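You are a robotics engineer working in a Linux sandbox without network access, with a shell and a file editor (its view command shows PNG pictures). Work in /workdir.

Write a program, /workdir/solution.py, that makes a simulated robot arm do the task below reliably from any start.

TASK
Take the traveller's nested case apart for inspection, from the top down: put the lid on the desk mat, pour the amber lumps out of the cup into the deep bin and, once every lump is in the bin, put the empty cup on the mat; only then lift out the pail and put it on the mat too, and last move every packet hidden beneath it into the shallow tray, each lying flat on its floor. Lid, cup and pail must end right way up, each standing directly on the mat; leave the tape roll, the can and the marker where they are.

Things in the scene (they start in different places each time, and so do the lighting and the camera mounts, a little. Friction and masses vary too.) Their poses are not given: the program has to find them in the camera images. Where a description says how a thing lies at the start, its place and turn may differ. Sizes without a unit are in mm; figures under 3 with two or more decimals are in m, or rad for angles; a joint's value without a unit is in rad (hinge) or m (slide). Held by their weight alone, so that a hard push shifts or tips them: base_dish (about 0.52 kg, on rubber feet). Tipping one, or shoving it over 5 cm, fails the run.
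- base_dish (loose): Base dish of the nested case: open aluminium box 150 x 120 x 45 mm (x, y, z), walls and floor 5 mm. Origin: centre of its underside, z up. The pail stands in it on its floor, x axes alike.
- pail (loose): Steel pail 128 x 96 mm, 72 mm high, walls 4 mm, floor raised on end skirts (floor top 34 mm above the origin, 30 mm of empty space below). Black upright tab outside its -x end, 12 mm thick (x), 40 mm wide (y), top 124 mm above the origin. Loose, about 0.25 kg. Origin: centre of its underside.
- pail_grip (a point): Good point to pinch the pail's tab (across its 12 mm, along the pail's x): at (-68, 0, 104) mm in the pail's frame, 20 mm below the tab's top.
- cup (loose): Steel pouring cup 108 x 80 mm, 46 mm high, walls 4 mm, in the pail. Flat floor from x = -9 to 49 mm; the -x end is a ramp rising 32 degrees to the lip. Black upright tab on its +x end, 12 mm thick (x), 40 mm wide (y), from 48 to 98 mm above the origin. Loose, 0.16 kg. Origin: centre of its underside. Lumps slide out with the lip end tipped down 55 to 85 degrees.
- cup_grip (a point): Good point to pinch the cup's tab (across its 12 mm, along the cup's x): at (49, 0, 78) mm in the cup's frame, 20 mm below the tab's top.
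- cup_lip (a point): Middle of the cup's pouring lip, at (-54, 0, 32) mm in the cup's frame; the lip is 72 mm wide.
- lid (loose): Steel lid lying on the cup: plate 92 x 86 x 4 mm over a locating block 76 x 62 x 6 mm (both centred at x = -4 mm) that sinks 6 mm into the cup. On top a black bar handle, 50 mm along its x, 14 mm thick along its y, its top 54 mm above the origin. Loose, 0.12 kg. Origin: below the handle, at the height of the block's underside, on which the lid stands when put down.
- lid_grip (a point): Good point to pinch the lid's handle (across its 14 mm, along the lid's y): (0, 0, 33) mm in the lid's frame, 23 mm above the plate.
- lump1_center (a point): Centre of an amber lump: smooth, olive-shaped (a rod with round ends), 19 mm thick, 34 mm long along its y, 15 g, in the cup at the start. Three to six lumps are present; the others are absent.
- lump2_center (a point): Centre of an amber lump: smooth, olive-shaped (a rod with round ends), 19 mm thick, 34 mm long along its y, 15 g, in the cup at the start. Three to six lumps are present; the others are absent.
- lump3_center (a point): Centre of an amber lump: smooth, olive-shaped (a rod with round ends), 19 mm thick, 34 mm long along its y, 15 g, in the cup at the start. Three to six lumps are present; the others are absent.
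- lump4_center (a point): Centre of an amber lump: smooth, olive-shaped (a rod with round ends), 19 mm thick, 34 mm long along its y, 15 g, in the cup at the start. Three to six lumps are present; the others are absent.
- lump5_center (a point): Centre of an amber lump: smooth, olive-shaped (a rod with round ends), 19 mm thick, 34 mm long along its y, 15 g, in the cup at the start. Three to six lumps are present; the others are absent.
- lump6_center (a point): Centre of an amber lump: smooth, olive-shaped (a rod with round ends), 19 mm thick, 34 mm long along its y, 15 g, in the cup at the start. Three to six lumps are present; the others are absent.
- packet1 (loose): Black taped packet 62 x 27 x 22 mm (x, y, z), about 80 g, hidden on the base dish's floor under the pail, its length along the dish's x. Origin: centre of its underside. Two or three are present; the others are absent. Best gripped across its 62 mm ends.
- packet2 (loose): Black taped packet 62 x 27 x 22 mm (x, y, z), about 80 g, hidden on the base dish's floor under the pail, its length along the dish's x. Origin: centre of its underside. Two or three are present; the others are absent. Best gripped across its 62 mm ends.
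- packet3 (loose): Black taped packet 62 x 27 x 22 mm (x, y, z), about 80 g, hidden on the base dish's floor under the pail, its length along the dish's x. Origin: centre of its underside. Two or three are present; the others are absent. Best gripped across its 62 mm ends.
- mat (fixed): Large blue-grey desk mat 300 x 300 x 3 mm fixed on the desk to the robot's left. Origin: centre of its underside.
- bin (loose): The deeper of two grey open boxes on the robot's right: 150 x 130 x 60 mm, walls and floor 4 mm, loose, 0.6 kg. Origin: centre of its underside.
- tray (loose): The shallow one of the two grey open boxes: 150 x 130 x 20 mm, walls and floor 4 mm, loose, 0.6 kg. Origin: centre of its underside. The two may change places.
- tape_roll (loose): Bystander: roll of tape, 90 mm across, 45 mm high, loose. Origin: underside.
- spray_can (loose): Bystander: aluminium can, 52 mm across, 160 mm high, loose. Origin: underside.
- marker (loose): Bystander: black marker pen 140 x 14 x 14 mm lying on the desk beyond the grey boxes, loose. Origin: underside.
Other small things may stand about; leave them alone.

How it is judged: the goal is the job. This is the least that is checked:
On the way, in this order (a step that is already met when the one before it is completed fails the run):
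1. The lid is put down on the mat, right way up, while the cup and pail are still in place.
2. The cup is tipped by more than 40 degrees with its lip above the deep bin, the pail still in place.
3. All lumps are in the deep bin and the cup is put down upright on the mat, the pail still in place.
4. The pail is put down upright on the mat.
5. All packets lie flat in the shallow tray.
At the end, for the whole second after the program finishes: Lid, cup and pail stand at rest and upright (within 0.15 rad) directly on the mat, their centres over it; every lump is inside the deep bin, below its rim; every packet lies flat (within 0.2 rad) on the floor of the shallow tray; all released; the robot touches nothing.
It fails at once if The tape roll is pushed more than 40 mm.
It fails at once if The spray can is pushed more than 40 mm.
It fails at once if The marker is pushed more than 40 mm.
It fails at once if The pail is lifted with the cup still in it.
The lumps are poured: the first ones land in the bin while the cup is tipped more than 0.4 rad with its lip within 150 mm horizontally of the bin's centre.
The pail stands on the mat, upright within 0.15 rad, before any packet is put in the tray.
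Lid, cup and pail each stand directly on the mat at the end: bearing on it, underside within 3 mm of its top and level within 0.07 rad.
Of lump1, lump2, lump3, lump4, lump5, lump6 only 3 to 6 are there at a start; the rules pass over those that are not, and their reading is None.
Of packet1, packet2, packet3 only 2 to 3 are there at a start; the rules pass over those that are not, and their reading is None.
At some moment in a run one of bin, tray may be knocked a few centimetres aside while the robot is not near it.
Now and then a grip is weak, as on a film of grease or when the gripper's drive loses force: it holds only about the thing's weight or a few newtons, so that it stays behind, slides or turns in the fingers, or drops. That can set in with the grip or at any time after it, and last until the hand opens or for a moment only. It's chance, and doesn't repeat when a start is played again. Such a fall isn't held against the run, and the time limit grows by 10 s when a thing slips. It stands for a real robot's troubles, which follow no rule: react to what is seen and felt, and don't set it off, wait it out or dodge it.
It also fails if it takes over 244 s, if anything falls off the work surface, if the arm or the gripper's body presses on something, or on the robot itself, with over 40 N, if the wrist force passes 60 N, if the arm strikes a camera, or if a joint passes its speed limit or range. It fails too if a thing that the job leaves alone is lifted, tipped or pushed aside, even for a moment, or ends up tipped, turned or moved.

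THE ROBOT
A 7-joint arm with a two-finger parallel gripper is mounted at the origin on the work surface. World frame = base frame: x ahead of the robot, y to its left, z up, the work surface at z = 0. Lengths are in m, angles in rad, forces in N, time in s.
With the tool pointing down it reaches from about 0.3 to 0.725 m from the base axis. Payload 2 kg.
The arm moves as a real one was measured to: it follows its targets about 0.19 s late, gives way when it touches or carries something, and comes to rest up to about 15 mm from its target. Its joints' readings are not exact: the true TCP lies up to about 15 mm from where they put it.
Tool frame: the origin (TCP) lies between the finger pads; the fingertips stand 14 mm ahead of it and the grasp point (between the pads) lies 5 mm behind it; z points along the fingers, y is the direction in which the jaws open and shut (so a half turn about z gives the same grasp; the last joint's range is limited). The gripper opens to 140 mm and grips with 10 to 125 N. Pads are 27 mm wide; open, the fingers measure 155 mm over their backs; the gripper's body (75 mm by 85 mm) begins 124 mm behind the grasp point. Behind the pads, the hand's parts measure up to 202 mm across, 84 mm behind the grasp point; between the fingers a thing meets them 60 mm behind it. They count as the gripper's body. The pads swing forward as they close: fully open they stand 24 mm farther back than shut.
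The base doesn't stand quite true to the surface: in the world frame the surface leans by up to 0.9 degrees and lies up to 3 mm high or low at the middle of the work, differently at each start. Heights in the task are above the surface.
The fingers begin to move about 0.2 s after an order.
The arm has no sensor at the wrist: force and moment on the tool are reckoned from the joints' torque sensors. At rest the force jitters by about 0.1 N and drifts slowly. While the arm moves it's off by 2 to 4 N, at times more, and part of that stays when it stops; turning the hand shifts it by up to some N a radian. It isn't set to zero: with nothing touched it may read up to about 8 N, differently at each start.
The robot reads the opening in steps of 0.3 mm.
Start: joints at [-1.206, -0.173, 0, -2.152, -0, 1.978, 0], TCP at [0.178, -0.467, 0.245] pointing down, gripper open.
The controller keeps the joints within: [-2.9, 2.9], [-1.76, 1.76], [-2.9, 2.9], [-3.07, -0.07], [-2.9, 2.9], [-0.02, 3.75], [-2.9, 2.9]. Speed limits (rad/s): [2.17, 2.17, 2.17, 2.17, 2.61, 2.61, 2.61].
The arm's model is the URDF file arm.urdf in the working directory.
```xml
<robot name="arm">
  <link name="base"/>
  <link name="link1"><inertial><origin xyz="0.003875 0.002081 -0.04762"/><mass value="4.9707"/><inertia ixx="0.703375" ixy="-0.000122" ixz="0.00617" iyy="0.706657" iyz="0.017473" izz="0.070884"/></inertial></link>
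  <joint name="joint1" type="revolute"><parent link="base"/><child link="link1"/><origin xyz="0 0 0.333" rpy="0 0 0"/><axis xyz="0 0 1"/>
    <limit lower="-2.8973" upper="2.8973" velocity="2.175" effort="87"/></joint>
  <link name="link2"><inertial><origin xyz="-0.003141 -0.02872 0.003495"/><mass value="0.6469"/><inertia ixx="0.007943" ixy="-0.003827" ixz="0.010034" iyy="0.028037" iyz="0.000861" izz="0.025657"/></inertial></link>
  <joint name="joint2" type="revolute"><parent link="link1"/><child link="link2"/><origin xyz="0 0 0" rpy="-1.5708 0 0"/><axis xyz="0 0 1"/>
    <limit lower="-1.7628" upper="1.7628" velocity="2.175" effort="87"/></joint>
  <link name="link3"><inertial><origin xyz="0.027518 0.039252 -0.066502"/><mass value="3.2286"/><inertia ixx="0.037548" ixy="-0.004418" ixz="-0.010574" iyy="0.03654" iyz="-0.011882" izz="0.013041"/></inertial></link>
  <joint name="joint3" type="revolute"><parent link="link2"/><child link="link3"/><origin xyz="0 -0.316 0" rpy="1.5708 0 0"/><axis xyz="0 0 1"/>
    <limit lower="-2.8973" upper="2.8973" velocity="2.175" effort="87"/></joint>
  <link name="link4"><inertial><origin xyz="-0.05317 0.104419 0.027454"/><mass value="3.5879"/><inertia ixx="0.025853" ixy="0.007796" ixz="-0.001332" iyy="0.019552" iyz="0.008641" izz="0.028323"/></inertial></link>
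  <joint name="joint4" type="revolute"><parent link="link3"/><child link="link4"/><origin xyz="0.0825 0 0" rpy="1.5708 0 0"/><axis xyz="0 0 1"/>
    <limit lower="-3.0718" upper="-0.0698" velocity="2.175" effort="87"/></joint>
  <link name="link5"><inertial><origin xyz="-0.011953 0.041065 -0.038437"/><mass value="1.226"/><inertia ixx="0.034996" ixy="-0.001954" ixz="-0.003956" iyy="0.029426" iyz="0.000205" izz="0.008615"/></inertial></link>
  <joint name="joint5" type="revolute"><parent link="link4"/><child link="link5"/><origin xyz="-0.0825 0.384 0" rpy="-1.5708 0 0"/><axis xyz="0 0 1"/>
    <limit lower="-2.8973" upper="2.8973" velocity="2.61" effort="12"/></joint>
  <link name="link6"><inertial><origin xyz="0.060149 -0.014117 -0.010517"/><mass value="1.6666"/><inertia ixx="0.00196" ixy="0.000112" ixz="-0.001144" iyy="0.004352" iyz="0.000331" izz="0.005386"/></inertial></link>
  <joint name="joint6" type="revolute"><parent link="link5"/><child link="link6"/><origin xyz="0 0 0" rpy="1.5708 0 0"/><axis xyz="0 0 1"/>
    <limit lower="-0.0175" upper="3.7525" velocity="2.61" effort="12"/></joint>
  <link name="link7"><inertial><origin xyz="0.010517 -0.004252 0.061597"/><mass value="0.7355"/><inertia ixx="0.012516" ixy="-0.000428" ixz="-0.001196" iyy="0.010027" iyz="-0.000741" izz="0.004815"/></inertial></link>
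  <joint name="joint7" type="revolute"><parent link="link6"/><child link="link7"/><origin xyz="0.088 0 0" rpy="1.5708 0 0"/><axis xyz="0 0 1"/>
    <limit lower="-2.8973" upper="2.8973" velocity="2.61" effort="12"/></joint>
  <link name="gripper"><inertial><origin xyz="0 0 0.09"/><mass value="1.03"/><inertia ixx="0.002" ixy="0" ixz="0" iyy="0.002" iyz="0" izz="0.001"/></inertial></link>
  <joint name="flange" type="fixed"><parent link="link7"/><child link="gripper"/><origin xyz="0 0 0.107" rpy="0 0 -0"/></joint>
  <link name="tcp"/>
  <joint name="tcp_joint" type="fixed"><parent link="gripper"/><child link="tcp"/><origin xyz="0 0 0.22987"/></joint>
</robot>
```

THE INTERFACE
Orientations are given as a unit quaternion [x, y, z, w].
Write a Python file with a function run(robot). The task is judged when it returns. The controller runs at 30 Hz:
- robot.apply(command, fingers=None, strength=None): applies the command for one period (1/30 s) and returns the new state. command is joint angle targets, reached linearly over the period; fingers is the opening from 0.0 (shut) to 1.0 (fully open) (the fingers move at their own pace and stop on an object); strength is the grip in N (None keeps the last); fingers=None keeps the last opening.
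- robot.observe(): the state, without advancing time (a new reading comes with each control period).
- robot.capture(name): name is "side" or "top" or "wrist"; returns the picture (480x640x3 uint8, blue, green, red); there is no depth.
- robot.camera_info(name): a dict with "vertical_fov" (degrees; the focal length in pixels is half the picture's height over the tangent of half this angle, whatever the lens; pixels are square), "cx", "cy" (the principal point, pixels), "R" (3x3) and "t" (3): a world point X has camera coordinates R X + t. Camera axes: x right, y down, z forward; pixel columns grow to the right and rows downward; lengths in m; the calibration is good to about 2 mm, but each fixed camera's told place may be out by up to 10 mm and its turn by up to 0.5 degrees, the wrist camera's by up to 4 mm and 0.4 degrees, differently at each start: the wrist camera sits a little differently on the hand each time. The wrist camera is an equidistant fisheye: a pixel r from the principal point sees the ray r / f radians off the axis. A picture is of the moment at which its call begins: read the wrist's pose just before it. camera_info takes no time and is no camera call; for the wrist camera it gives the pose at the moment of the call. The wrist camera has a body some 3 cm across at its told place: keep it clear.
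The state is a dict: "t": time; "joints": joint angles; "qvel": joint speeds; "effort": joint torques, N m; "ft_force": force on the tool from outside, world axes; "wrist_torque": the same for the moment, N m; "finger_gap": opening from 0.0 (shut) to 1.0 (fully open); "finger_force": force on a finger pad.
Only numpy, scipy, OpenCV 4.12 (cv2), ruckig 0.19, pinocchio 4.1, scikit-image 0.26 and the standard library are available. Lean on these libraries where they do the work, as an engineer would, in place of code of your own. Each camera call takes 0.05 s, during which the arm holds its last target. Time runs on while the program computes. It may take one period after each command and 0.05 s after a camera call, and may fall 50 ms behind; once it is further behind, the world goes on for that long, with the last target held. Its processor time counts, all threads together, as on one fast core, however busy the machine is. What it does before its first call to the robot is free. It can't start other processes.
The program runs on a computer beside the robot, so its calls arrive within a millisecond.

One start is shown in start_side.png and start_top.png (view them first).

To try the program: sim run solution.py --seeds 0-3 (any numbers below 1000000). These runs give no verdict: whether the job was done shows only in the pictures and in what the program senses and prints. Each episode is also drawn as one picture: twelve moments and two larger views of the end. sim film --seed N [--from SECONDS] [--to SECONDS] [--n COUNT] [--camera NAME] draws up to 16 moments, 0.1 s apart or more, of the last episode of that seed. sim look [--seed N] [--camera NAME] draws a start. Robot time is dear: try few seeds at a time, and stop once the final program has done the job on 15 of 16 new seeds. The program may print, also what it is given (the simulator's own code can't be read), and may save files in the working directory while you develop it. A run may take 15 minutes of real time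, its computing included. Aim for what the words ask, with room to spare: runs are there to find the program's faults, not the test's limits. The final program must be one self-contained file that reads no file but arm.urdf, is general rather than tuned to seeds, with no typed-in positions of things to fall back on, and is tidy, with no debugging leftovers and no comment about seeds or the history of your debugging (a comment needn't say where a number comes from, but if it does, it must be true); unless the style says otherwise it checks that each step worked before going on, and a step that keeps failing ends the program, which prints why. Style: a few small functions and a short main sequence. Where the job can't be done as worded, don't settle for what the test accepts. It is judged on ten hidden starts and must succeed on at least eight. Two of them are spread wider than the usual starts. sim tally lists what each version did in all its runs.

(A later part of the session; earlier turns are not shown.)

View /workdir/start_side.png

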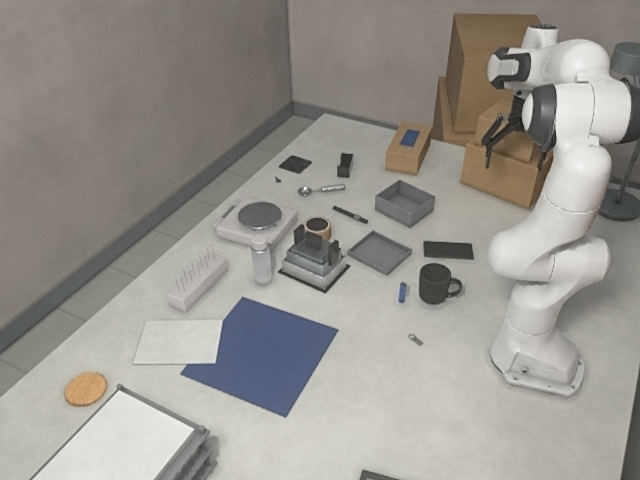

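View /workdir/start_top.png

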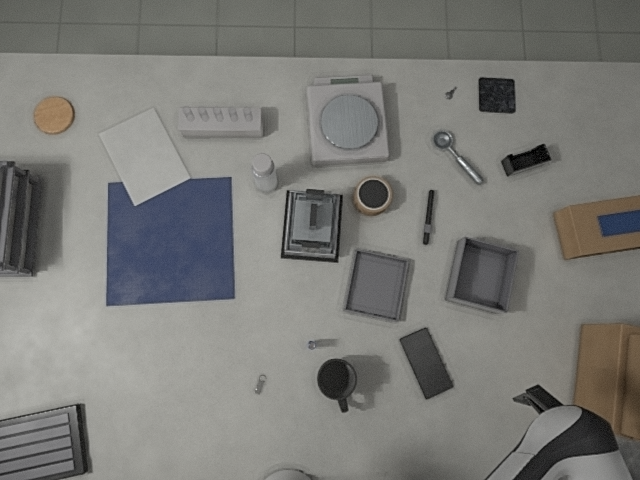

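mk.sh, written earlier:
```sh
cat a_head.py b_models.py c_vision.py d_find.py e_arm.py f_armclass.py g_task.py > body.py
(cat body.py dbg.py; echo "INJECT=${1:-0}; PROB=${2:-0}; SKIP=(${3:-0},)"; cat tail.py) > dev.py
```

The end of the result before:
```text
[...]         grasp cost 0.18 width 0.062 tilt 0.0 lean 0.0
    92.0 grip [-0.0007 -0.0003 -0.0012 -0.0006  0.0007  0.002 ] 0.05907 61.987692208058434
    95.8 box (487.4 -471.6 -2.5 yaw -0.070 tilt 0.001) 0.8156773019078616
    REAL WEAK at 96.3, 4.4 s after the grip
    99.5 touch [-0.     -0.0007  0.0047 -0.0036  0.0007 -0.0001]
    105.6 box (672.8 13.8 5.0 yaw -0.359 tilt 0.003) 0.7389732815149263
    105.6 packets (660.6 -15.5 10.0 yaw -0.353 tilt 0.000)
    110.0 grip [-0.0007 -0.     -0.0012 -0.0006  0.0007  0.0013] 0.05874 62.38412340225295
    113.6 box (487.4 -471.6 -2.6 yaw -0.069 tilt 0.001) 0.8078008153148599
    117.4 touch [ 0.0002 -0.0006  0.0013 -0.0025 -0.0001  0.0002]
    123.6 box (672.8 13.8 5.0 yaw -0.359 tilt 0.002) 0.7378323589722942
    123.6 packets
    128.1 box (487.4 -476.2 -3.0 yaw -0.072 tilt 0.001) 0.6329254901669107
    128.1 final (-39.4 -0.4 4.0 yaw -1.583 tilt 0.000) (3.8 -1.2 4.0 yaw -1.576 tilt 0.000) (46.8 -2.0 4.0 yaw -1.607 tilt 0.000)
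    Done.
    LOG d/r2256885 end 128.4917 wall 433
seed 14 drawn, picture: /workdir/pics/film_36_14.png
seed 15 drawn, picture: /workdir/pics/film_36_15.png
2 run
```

```bash
cd /workdir && ls -la && wc -l a_head.py b_models.py c_vision.py d_find.py e_arm.py f_armclass.py g_task.py && cat a_head.py b_models.py c_vision.py
```

```bash
cd /workdir && cat d_find.py e_arm.py
```

```bash
cd /workdir && cat f_armclass.py; cat mk.sh dbg.py tail.py
```

```bash
cd /workdir && cat g_task.py
```

View /workdir/pics/film_34_13.png

```text
total 5028
drwxr-xr-x  4 agent agent    4096 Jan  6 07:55 .
drwxr-xr-x 23 root  root     4096 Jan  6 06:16 ..
-rw-r--r--  1 agent agent     486 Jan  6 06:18 a.py
-rw-r--r--  1 agent agent    2270 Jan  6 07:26 a_head.py
-rw-r--r--  1 agent agent    3564 Jan  1  1970 arm.urdf
-rw-r--r--  1 agent agent    5315 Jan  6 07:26 b_models.py
-rw-r--r--  1 agent agent   60572 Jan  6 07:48 body.py
-rw-r--r--  1 agent agent   12076 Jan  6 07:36 c_vision.py
drwxr-xr-x  2 agent agent    4096 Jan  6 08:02 d
-rw-r--r--  1 agent agent   10789 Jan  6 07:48 d_find.py
-rw-r--r--  1 agent agent     998 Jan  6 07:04 dbg.py
-rw-r--r--  1 agent agent   63485 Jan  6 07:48 dev.py
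-rw-r--r--  1 agent agent   63825 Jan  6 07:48 devA.py
-rw-r--r--  1 agent agent   63485 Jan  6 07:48 devB.py
-rw-r--r--  1 agent agent    1983 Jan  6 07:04 e_arm.py
-rw-r--r--  1 agent agent    6301 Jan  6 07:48 f_armclass.py
-rw-r--r--  1 agent agent   21838 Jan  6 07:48 g_task.py
-rw-r--r--  1 agent agent     340 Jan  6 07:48 hook.py
-rw-r--r--  1 agent agent     449 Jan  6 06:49 ld.py
-rw-r--r--  1 agent agent 2806562 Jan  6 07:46 m.png
-rw-r--r--  1 agent agent 1007254 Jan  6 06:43 m2.png
-rw-r--r--  1 agent agent     188 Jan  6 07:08 mk.sh
-rw-r--r--  1 agent agent     226 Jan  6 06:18 mont.py
-rw-r--r--  1 agent agent   16862 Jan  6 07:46 o.txt
-rw-r--r--  1 agent agent    5440 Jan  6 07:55 oA.txt
-rw-r--r--  1 agent agent    7112 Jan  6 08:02 oB.txt
-rw-r--r--  1 agent agent     248 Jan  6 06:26 p0.py
-rw-r--r--  1 agent agent    1934 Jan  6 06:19 p1.py
drwxr-xr-x  2 agent agent    4096 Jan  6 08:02 pics
-rw-r--r--  1 agent agent   38550 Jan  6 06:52 solution.py
-rw-r--r--  1 agent agent  392929 Jan  1  1970 start_side.png
-rw-r--r--  1 agent agent  396626 Jan  1  1970 start_top.png
-rw-r--r--  1 agent agent    1484 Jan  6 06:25 t1.py
-rw-r--r--  1 agent agent     414 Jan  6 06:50 t10.py
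-rw-r--r--  1 agent agent     506 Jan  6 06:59 t11.py
-rw-r--r--  1 agent agent    1595 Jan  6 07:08 t12.py
-rw-r--r--  1 agent agent     269 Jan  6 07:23 t13.py
-rw-r--r--  1 agent agent    1693 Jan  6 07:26 t14.py
-rw-r--r--  1 agent agent     596 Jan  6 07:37 t15.py
-rw-r--r--  1 agent agent     165 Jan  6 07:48 t16.py
-rw-r--r--  1 agent agent     924 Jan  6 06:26 t2.py
-rw-r--r--  1 agent agent     896 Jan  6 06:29 t3.py
-rw-r--r--  1 agent agent     857 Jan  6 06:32 t4.py
-rw-r--r--  1 agent agent     833 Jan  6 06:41 t5.py
-rw-r--r--  1 agent agent     761 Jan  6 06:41 t6.py
-rw-r--r--  1 agent agent    2092 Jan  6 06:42 t7.py
-rw-r--r--  1 agent agent    1227 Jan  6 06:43 t8.py
-rw-r--r--  1 agent agent     697 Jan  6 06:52 t9.py
-rw-r--r--  1 agent agent    1887 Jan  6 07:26 tail.py
-rw-r--r--  1 agent agent     421 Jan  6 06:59 tr.py
-rw-r--r--  1 agent agent     310 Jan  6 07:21 tr2.py
  101 a_head.py
   97 b_models.py
  222 c_vision.py
  211 d_find.py
   55 e_arm.py
  137 f_armclass.py
  483 g_task.py
 1306 total
"""Take the nested case apart: lid, cup (poured into the bin), pail, packets.

Things are found by matching the edges of box models to the pictures: roughly in the top
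camera, then closely in the wrist camera, which shares the errors of the joint readings.
Poses are 4x4 matrices in the world frame, in m; the models are written in mm.
"""
import collections
import copy
import functools
import itertools

import cv2
import numpy as np
import pinocchio as pin
from scipy.spatial import KDTree

cv2.setNumThreads(1)


class Failed(Exception):
    """A step cannot be done, and the program ends."""


class Mishap(Exception):
    """One attempt went wrong, and the step is tried again."""


class WeakGrip(Mishap):
    """The pads have stopped pressing on the thing in the hand."""


def pose(x=0.0, y=0.0, z=0.0, yaw=0.0, pitch=0.0, roll=0.0):
    T = np.eye(4)
    T[:3, :3] = pin.rpy.rpyToMatrix(roll, pitch, yaw)
    T[:3, 3] = x, y, z
    return T


def nudged(T, step):
    """T shifted by step[:3] and turned about its origin by step[3:], in world axes."""
    T = T.copy()
    T[:3, 3] += step[:3]
    T[:3, :3] = pin.exp3(np.asarray(step[3:], float)) @ T[:3, :3]
    return T


def difference(A, B):
    """The step that nudges B onto A."""
    return np.r_[A[:3, 3] - B[:3, 3], pin.log3(A[:3, :3] @ B[:3, :3].T)]


def transform(T, points):
    return points @ T[:3, :3].T + T[:3, 3]


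def yaw_of(T):
    return np.arctan2(T[1, 0], T[0, 0])


def tilt_of(T):
    return np.arccos(np.clip(T[2, 2], -1, 1))


def upright(T, z=None):
    return pose(T[0, 3], T[1, 3], T[2, 3] if z is None else z, yaw_of(T))


def both_ways(T):
    return [T, T @ pose(yaw=np.pi)]


def apart(A, B):
    return np.linalg.norm(A[:2, 3] - B[:2, 3])


def bearing(T):
    return np.arctan2(T[1, 3], T[0, 3])


def down(x, y, z, yaw):
    """A pose of the tool pointing down."""
    return pose(x, y, z, yaw, roll=np.pi)


def at_height(T, z):
    return nudged(T, (0, 0, z - T[2, 3], 0, 0, 0))


def wrap(angle, period=2 * np.pi):
    return (angle + period / 2) % period - period / 2


def grid(*axes):
    return np.stack(np.meshgrid(*axes, indexing="ij"), -1).reshape(-1, len(axes))


def span(reach, step):
    n = int(round(reach / step))
    return np.arange(-n, n + 1) * step


# ---------------------------------------------------------------- models

class Shape:
    """Boxes (x0, x1, y0, y1, z0, z1) with points along their creases, denser on the handles."""

    def __init__(self, boxes, handles=(), spacing=4.0):
        self.boxes, self.handles = list(boxes), list(handles)
        corners = np.array(self.boxes + self.handles, float)
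        self.lo, self.hi = corners[:, 0::2], corners[:, 1::2]
        points, axes, owners = [], [], []
        for k, a in itertools.product(range(len(corners)), range(3)):
            lo, hi = self.lo[k], self.hi[k]
            step = spacing if k < len(self.boxes) else max(1.0, (hi[a] - lo[a]) / 25)
            along = np.linspace(lo[a], hi[a], 2 * int(np.ceil((hi[a] - lo[a]) / step)) + 1)[1::2]
            p = grid(*[along if i == a else (lo[i], hi[i]) for i in range(3)])
            around = p[:, None, None] + grid(*[(0,) if i == a else (-0.2, 0.2) for i in range(3)])[:, None]
            crease = ((around > self.lo) & (around < self.hi)).all(3).any(2).sum(1) % 2 == 1
            points += list(p[crease])
            axes += [a] * crease.sum()
            owners += [k] * crease.sum()
        self.points, self.tangents = np.array(points) / 1000, np.eye(3)[axes]
        self.on_handle = np.array(owners) >= len(self.boxes)
        self.lo, self.hi = self.lo / 1000, self.hi / 1000
        self.corners = np.vstack([grid(*zip(lo, hi)) for lo, hi in zip(self.lo, self.hi)])
        self.size, self.middle = np.ptp(self.corners, axis=0), (self.lo.min(0) + self.hi.max(0)) / 2

    def hides(self, T, eye, points):
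        """Which world points the shape, at pose T, hides from the eye."""
        back = np.linalg.inv(T)
        eye = transform(back, eye)
        rays = (transform(back, points) - eye)[:, None] + 1e-9
        a, b = (self.lo + 2e-4 - eye) / rays, (self.hi - 2e-4 - eye) / rays
        enter, leave = np.minimum(a, b).max(2), np.maximum(a, b).min(2)
        return ((enter < leave) & (enter < 1) & (leave > 0)).any(1)


def underside(shape, T):
    return transform(T, shape.corners)[:, 2].min()


def open_box(length, width, height, wall, floor=0):
    x, y = length / 2, width / 2
    return [(-x, x, -y, y, floor, floor + wall),
            (-x, wall - x, -y, y, 0, height), (x - wall, x, -y, y, 0, height),
            (-x, x, -y, wall - y, floor, height), (-x, x, y - wall, y, floor, height)]


def stacked(heights):
    """One shape out of several, each raised by its height in m."""
    def lifted(kind):
        return [np.add(box, (0, 0, 0, 0, 1000 * z, 1000 * z))
                for shape, z in heights.items() for box in getattr(shape, kind)]
    return Shape(lifted("boxes"), lifted("handles"))


DISH = Shape(open_box(150, 120, 45, 5) + [(-85, 85, -70, 70, 0, 1)])
PAIL = Shape(open_box(128, 96, 72, 4, floor=30), [(-74, -62, -20, 20, 60, 124)])
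CUP = Shape([(-3, 54, -40, 40, 0, 4), (50, 54, -40, 40, 0, 46), (-54, 54, -40, -36, 0, 46),
             (-54, 54, 36, 40, 0, 46), (-54, -52, -36, 36, 31, 32)], [(43, 55, -20, 20, 48, 98)])
LID = Shape([(-50, 42, -43, 43, 6, 10), (-42, 34, -31, 31, 0, 6)], [(-25, 25, -7, 7, 10, 54)], 2)
NESTING = {DISH: 0.0, PAIL: 0.005, CUP: 0.039, LID: 0.079}
CASE = stacked(NESTING)
BIN = Shape(open_box(150, 130, 60, 4))
TRAY = Shape(open_box(150, 130, 20, 4))
OUTLINE = Shape([(-74, 74, -63, 63, 35, 36)])  # about the rim of the dish, the bin or the tray
PACKET = Shape([(-31, 31, -13.5, 13.5, 0, 22)], [(5.3, 18.2, -14, 14, -0.3, 22.3)])  # its band stands for a handle
LUMP = Shape([(-17, 17, -9.5, 9.5, 0, 19)])
OPEN_PADS = Shape([(-12.4, 12.4, 70.8, 77, -70, -10), (-12.4, 12.4, -77, -70.8, -70, -10)], spacing=1.5)

# The tool's pose in the thing's frame, the width between the pads, and the opening to come with.
# The first grip of each thing is the usual one; the others are for when it has toppled.
Grip = collections.namedtuple("Grip", "tool width opening")
GRIPS = {
    LID: [Grip(down(0, 0, 0.031, 0), 0.014, 0.046), Grip(down(0, 0, 0.038, np.pi / 2), 0.05, 0.07)],
    CUP: [Grip(down(0.049, 0, 0.072, np.pi / 2), 0.012, 0.04)]
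         + [Grip(down(x, 0, 0.036, 0), 0.08, 0.104) for x in (0.035, 0, -0.03)],
    PAIL: [Grip(down(-0.068, 0, 0.097, np.pi / 2), 0.012, 0.046)]
          + [Grip(down(x, 0, 0.06, 0), 0.096, 0.12) for x in (-0.04, 0, 0.04)],
    PACKET: [Grip(down(0, 0, 0.017, np.pi / 2), 0.062, 0.08)]
            + [Grip(down(x, 0, 0.018, 0), 0.027, 0.04) for x in (-0.012, 0.012)],
    LUMP: [Grip(down(0, 0, 0.017, 0), 0.019, 0.034), Grip(down(0, 0, 0.017, np.pi / 2), 0.034, 0.048)],
}

# What the wide open hand covers in the wrist picture (pixels), with and without its pads.
HAND = [(0, 480), (55, 410), (88, 312), (135, 288), (203, 256), (225, 256), (225, 318),
        (208, 348), (252, 378), (300, 397), (425, 397), (463, 368), (478, 348), (445, 312),
        (445, 256), (470, 256), (540, 298), (588, 305), (640, 400), (640, 480)]
BEHIND_PADS = [(0, 480), (0, 296), (185, 296), (185, 345), (485, 345), (485, 296), (640, 296), (640, 480)]


def hand_outlines(gap):
    """The hand's outline in the wrist picture, drawn in as far as the fingers have closed."""
    u, v = np.array(HAND, float).T
    closed = 1 - gap / 0.14
    return [HAND, np.c_[u + np.sign(335 - u) * np.minimum(118 * closed, abs(335 - u)), v - 10 * closed]]


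# ---------------------------------------------------------------- vision

BINS = 8  # edge directions told apart
FLAT_SIZE, FLAT_CENTRE = (760, 490), (380, 280)  # the wrist picture once it is straightened

# How far refine() lets x, y, z and the three turns go.
STANDING = (0.01, 0.01, 0.01, 0.003, 0.003, 0.1)
ON_FLOOR = (0.01, 0.01, 0.0002, 0.001, 0.001, 0.1)
TUMBLED = (0.01, 0.01, 0.01, 0.1, 0.1, 0.1)


@functools.cache
def fisheye_maps(f, cx, cy):
    lens, flat = (np.array([[f, 0, u], [0, f, v], [0, 0, 1]]) for u, v in ((cx, cy), FLAT_CENTRE))
    return cv2.fisheye.initUndistortRectifyMap(lens, np.zeros(4), np.eye(3), flat, FLAT_SIZE, cv2.CV_32FC1)


class View:
    """A picture as a pinhole camera would have taken it, with its edges."""

    def __init__(self, image, info, hand=None):
        """hand is None for a fixed camera, else the hand's outlines in the wrist picture."""
        self.R, self.t = np.array(info["R"]), np.array(info["t"])
        self.eye = -self.R.T @ self.t
        self.f = image.shape[0] / 2 / np.tan(np.radians(info["vertical_fov"]) / 2)
        self.centre = np.array([info["cx"], info["cy"]])
        self.clear = np.zeros(image.shape[:2], np.uint8)
        self.clear[4:-4, 4:-4] = 1
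        if hand is not None:
            for outline in hand:
                cv2.fillPoly(self.clear, [np.array(outline, np.int32)], 0)
            maps = fisheye_maps(self.f, *self.centre)
            image = cv2.remap(image, *maps, cv2.INTER_LINEAR, borderMode=cv2.BORDER_REPLICATE)
            self.clear = cv2.remap(self.clear, *maps, cv2.INTER_NEAREST)
            self.clear[[0, -1]] = self.clear[:, [0, -1]] = 0
            self.centre = np.array(FLAT_CENTRE, float)
        self.image = image
        self.grey = cv2.GaussianBlur(np.float32(cv2.cvtColor(image, cv2.COLOR_BGR2GRAY)), (0, 0), 1.0)
        level = cv2.blur(self.grey, (15, 15)) + 30
        self.gx, self.gy = (cv2.Sobel(self.grey, cv2.CV_32F, *d, scale=1 / 8) / level for d in ((1, 0), (0, 1)))
        edges = cv2.Canny(np.int16(self.gx * 2000), np.int16(self.gy * 2000), 24, 48, L2gradient=True)
        v, u = np.nonzero(edges)
        self.set_edges(u, v, np.arctan2(self.gy[v, u], self.gx[v, u]))

    def set_edges(self, u, v, angle):
        """Keep the edge pixels, and for each direction every pixel's distance from the nearest."""
        self.edges = u, v, angle
        self.distance = np.empty((BINS,) + self.grey.shape, np.float32)
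        for k in range(BINS):
            near = abs(wrap(angle - k * np.pi / BINS, np.pi)) < np.pi / BINS
            blank = np.ones(self.grey.shape, np.uint8)
            blank[v[near], u[near]] = 0
            self.distance[k] = cv2.distanceTransform(blank, cv2.DIST_L2, 3)

    def without(self, things):
        """A copy of the view without the edges that the known things account for."""
        def features(u, v, angle):
            return np.c_[u, v, 5 * np.cos(2 * angle), 5 * np.sin(2 * angle)]

        known = [features(*self.project(points).T, np.arctan2(normals[:, 1], normals[:, 0]))
                 for points, normals, _ in (self.outline(*thing, things) for thing in things)]
        distance, _ = KDTree(np.vstack([np.zeros(4), *known])).query(features(*self.edges), distance_upper_bound=4)
        view = copy.copy(self)
        view.set_edges(*(values[np.isinf(distance)] for values in self.edges))
        return view

    def project(self, points):
        c = points @ self.R.T + self.t
        return c[..., :2] / np.maximum(c[..., 2:], 1e-3) * self.f + self.centre

    def on_plane(self, pixels, z):
        rays = np.c_[(pixels - self.centre) / self.f, np.ones(len(pixels))] @ self.R
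        return self.eye + rays * ((z - self.eye[2]) / rays[:, 2:])

    def lookup(self, picture, points):
        """The values of a picture of this view's size where the world points appear."""
        u, v = np.moveaxis(np.rint(self.project(points)).astype(int), -1, 0)
        return picture[v.clip(0, picture.shape[0] - 1), u.clip(0, picture.shape[1] - 1)]

    @functools.cached_property
    def colours(self):
        """Hue, saturation and value, with the light's own colour taken out."""
        desk = np.median(self.image[self.clear > 0][::7], axis=0)
        return cv2.cvtColor(np.float32(cv2.blur(self.image, (3, 3)) / desk), cv2.COLOR_BGR2HSV)

    def sees(self, points, screens=()):
        seen = self.lookup(self.clear, points) > 0
        for shape, T in screens:
            seen[seen] = ~shape.hides(T, self.eye, points[seen])
        return seen

    def normals(self, points, tangents):
        """Normals in the picture, scaled down where an edge is seen end on."""
        along = self.project(points + 1e-3 * tangents) - self.project(points)
        scale = np.linalg.norm(points - self.eye, axis=-1, keepdims=True) / (1e-3 * self.f)
        return along[..., ::-1] * (1, -1) * scale

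    def outline(self, shape, T, screens=()):
        """The shape's visible crease points, their normals in the picture, and which are on a handle."""
        points = transform(T, shape.points)
        normals = self.normals(points, shape.tangents @ T[:3, :3].T)
        length = np.linalg.norm(normals, axis=1)
        seen = length > 0.35
        seen[seen] = self.sees(points[seen], [(shape, T), *screens])
        return points[seen], normals[seen] / length[seen, None], shape.on_handle[seen]

    def support(self, points, normals, tolerance, shifts=np.zeros((1, 3))):
        """Per shift and point: 1 on an edge of the right direction, falling to 0 at the tolerance."""
        K = np.array([[self.f, 0, self.centre[0]], [0, self.f, self.centre[1]], [0, 0, 1]])
        fixed, moved = np.float32(K @ (points @ self.R.T + self.t).T), np.float32(K @ self.R @ shifts.T)
        u, v, w = (a + b[:, None] for a, b in zip(fixed, moved))
        k = np.rint(np.arctan2(normals[:, 1], normals[:, 0]) * BINS / np.pi) % BINS
        height = self.grey.shape[0]
        rows = np.clip(v / w, 0, height - 1) + np.float32(k * height)
        distance = cv2.remap(self.distance.reshape(BINS * height, -1), u / w, rows, cv2.INTER_NEAREST, borderValue=99)
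        return np.maximum(0, 1 - distance / tolerance)


def quality(shape, T, views, screens=()):
    """The share of visible creases that the pictures show; body and handle must both match."""
    outlines = [view.outline(shape, T, screens) for view in views]
    found = np.concatenate([[]] + [v.support(*o[:2], 2.5)[0] for v, o in zip(views, outlines) if len(o[0])])
    handle = np.concatenate([o[2] for o in outlines])
    groups = (handle, ~handle) if shape.handles else (~handle,)
    return np.prod([found[g].sum() / (g.sum() + 10) for g in groups]) ** (1 / len(groups))


def refine(shape, T, views, screens, slack):
    """Slide a pose onto the nearest edges by Gauss-Newton steps."""
    start, prior = T, np.diag(1 / np.square(slack))
    for reach in (4, 3, 2.5, 2, 1.5):
        H, g = prior.copy(), prior @ difference(start, T)
        offsets = span(reach, 0.25)
        for view in views:
            points, normals, _ = view.outline(shape, T, screens)
            if len(points) == 0:
                continue
            pixels = view.project(points)
            at = np.float32(pixels[:, None] + offsets[:, None] * normals[:, None])
            slope = abs(sum(cv2.remap(G, at, None, cv2.INTER_CUBIC) * normals[:, [k]]
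                            for k, G in enumerate((view.gx, view.gy))))
            peak = (slope[:, 1:-1] >= slope[:, :-2]) & (slope[:, 1:-1] >= slope[:, 2:])
            merit = peak * np.tanh(slope[:, 1:-1] / 0.05) * (1 - (offsets[1:-1] / reach) ** 2) ** 2
            shift, weight = offsets[1:-1][merit.argmax(1)], merit.max(1) / 2
            rate = np.stack([((view.project(points + e) - pixels) * normals).sum(1)
                             for e in 1e-4 * np.eye(3)], 1) / 1e-4
            J = np.c_[rate, np.cross(points - T[:3, 3], rate)]
            H += J.T * weight @ J
            g += J.T * weight @ shift
        T = nudged(T, np.linalg.solve(H, g))
    return T


def scan(shape, T, shifts, turns, views, screens, tolerance, count=100):
    """Edge support for each turn of T about the vertical (rows) and each shift (columns)."""
    scores = np.zeros((len(turns), len(shifts)))
    for (row, turn), view in itertools.product(enumerate(turns), views):
        points, normals, _ = view.outline(shape, nudged(T, (0, 0, 0, 0, 0, turn)), screens)
        if len(points) > 10:
            some = np.linspace(0, len(points) - 1, count).astype(int)
            scores[row] += view.support(points[some], normals[some], tolerance, shifts).mean(1)
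    return scores


def peaks(scores, T, shifts, turns, count, apart, turn_apart):
    """The best scoring poses of a scan, no two of them alike, with their scores."""
    for _ in range(count):
        row, col = np.unravel_index(scores.argmax(), scores.shape)
        yield nudged(T, np.r_[shifts[col], 0, 0, turns[row]]), scores[row, col]
        near = np.linalg.norm(shifts - shifts[col], axis=1) < apart
        scores[np.ix_(abs(wrap(turns - turns[row])) < turn_apart, near)] = -1


def matches(shape, guess, views, screens=(), reach=0.008, turn=0.05, rise=0.0, step=0.002, tries=4,
            slack=STANDING):
    """Fitted poses near a guess with their qualities, the best first."""
    shifts, turns = grid(span(reach, step), span(reach, step), span(rise, 0.008)), span(turn, 25 * step)
    scores = scan(shape, guess, shifts, turns, views, screens, 4.0)
    poses = [refine(shape, T, views, screens, slack)
             for T, _ in peaks(scores, guess, shifts, turns, tries, 2.1 * step, 55 * step)]
    return sorted(((T, quality(shape, T, views, screens)) for T in poses), key=lambda fit: -fit[1])


def locate(shape, guesses, views, screens=(), **search):
    """The best fitting pose near any of the guesses, and its quality."""
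    return max((matches(shape, T, views, screens, **search)[0] for T in guesses), key=lambda fit: fit[1])


def rock(shape, T, views, screens):
    """Improve a rough pose of a tumbled thing by trying it tipped each way, or resting on a face."""
    middle = pose(*shape.middle)
    for angle, step in ((0.15, 0.004), (0.08, 0.002), (0.04, 0.002)):
        shifts, options = grid(*[span(3 * step, step)] * 2, span(4 * step, 2 * step)), []
        for turn in np.vstack([np.zeros(3), np.eye(3), -np.eye(3)]) * angle:
            X = nudged(T @ middle, np.r_[0, 0, 0, turn]) @ np.linalg.inv(middle)
            scores = scan(shape, X, shifts, [0], views, screens, 2 + 500 * step)[0]
            options.append((scores.max(), nudged(X, np.r_[shifts[scores.argmax()], 0, 0, 0])))
        T = max(options, key=lambda option: option[0])[1]
    T = refine(shape, T, views, screens, TUMBLED)
    axis = T[:3, abs(T[2, :3]).argmax()]
    level = nudged(T @ middle, np.r_[0, 0, 0, np.cross(axis, (0, 0, np.sign(axis[2])))]) @ np.linalg.inv(middle)
    resting, score = locate(shape, [level], views, screens, reach=0.004, tries=2)
    return resting if score > quality(shape, T, views, screens) - 0.05 else T


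def rummage(shape, place, views, screens, attitudes, heights, count=12):
    """Fitted poses and their qualities for a thing lying about a place at any heading."""
    shifts, turns = grid(span(0.14, 0.0055), span(0.14, 0.0055), heights), np.arange(42) * np.pi / 21
    rough, unexplained = [], [view.without(screens) for view in views]
    for pitch, roll in attitudes:
        T = pose(pitch=pitch, roll=roll) @ pose(*-shape.middle)
        T = pose(*place[:2, 3], place[2, 3] - underside(shape, T)) @ T
        scores = scan(shape, T, shifts, turns, unexplained, screens, 5.0, 50)
        rough += peaks(scores, T, shifts, turns, 8, 0.022, 4)
    chosen, middle = [], pose(*shape.middle)
    for T, _ in sorted(rough, key=lambda fit: -fit[1]):
        if sum(apart(T @ middle, X @ middle) < 0.025 for X in chosen) < 5:
            chosen.append(T)
    poses = [rock(shape, T, views, screens) for T in chosen[:count]]
    return [(T, quality(shape, T, views + unexplained, screens)) for T in poses]
```

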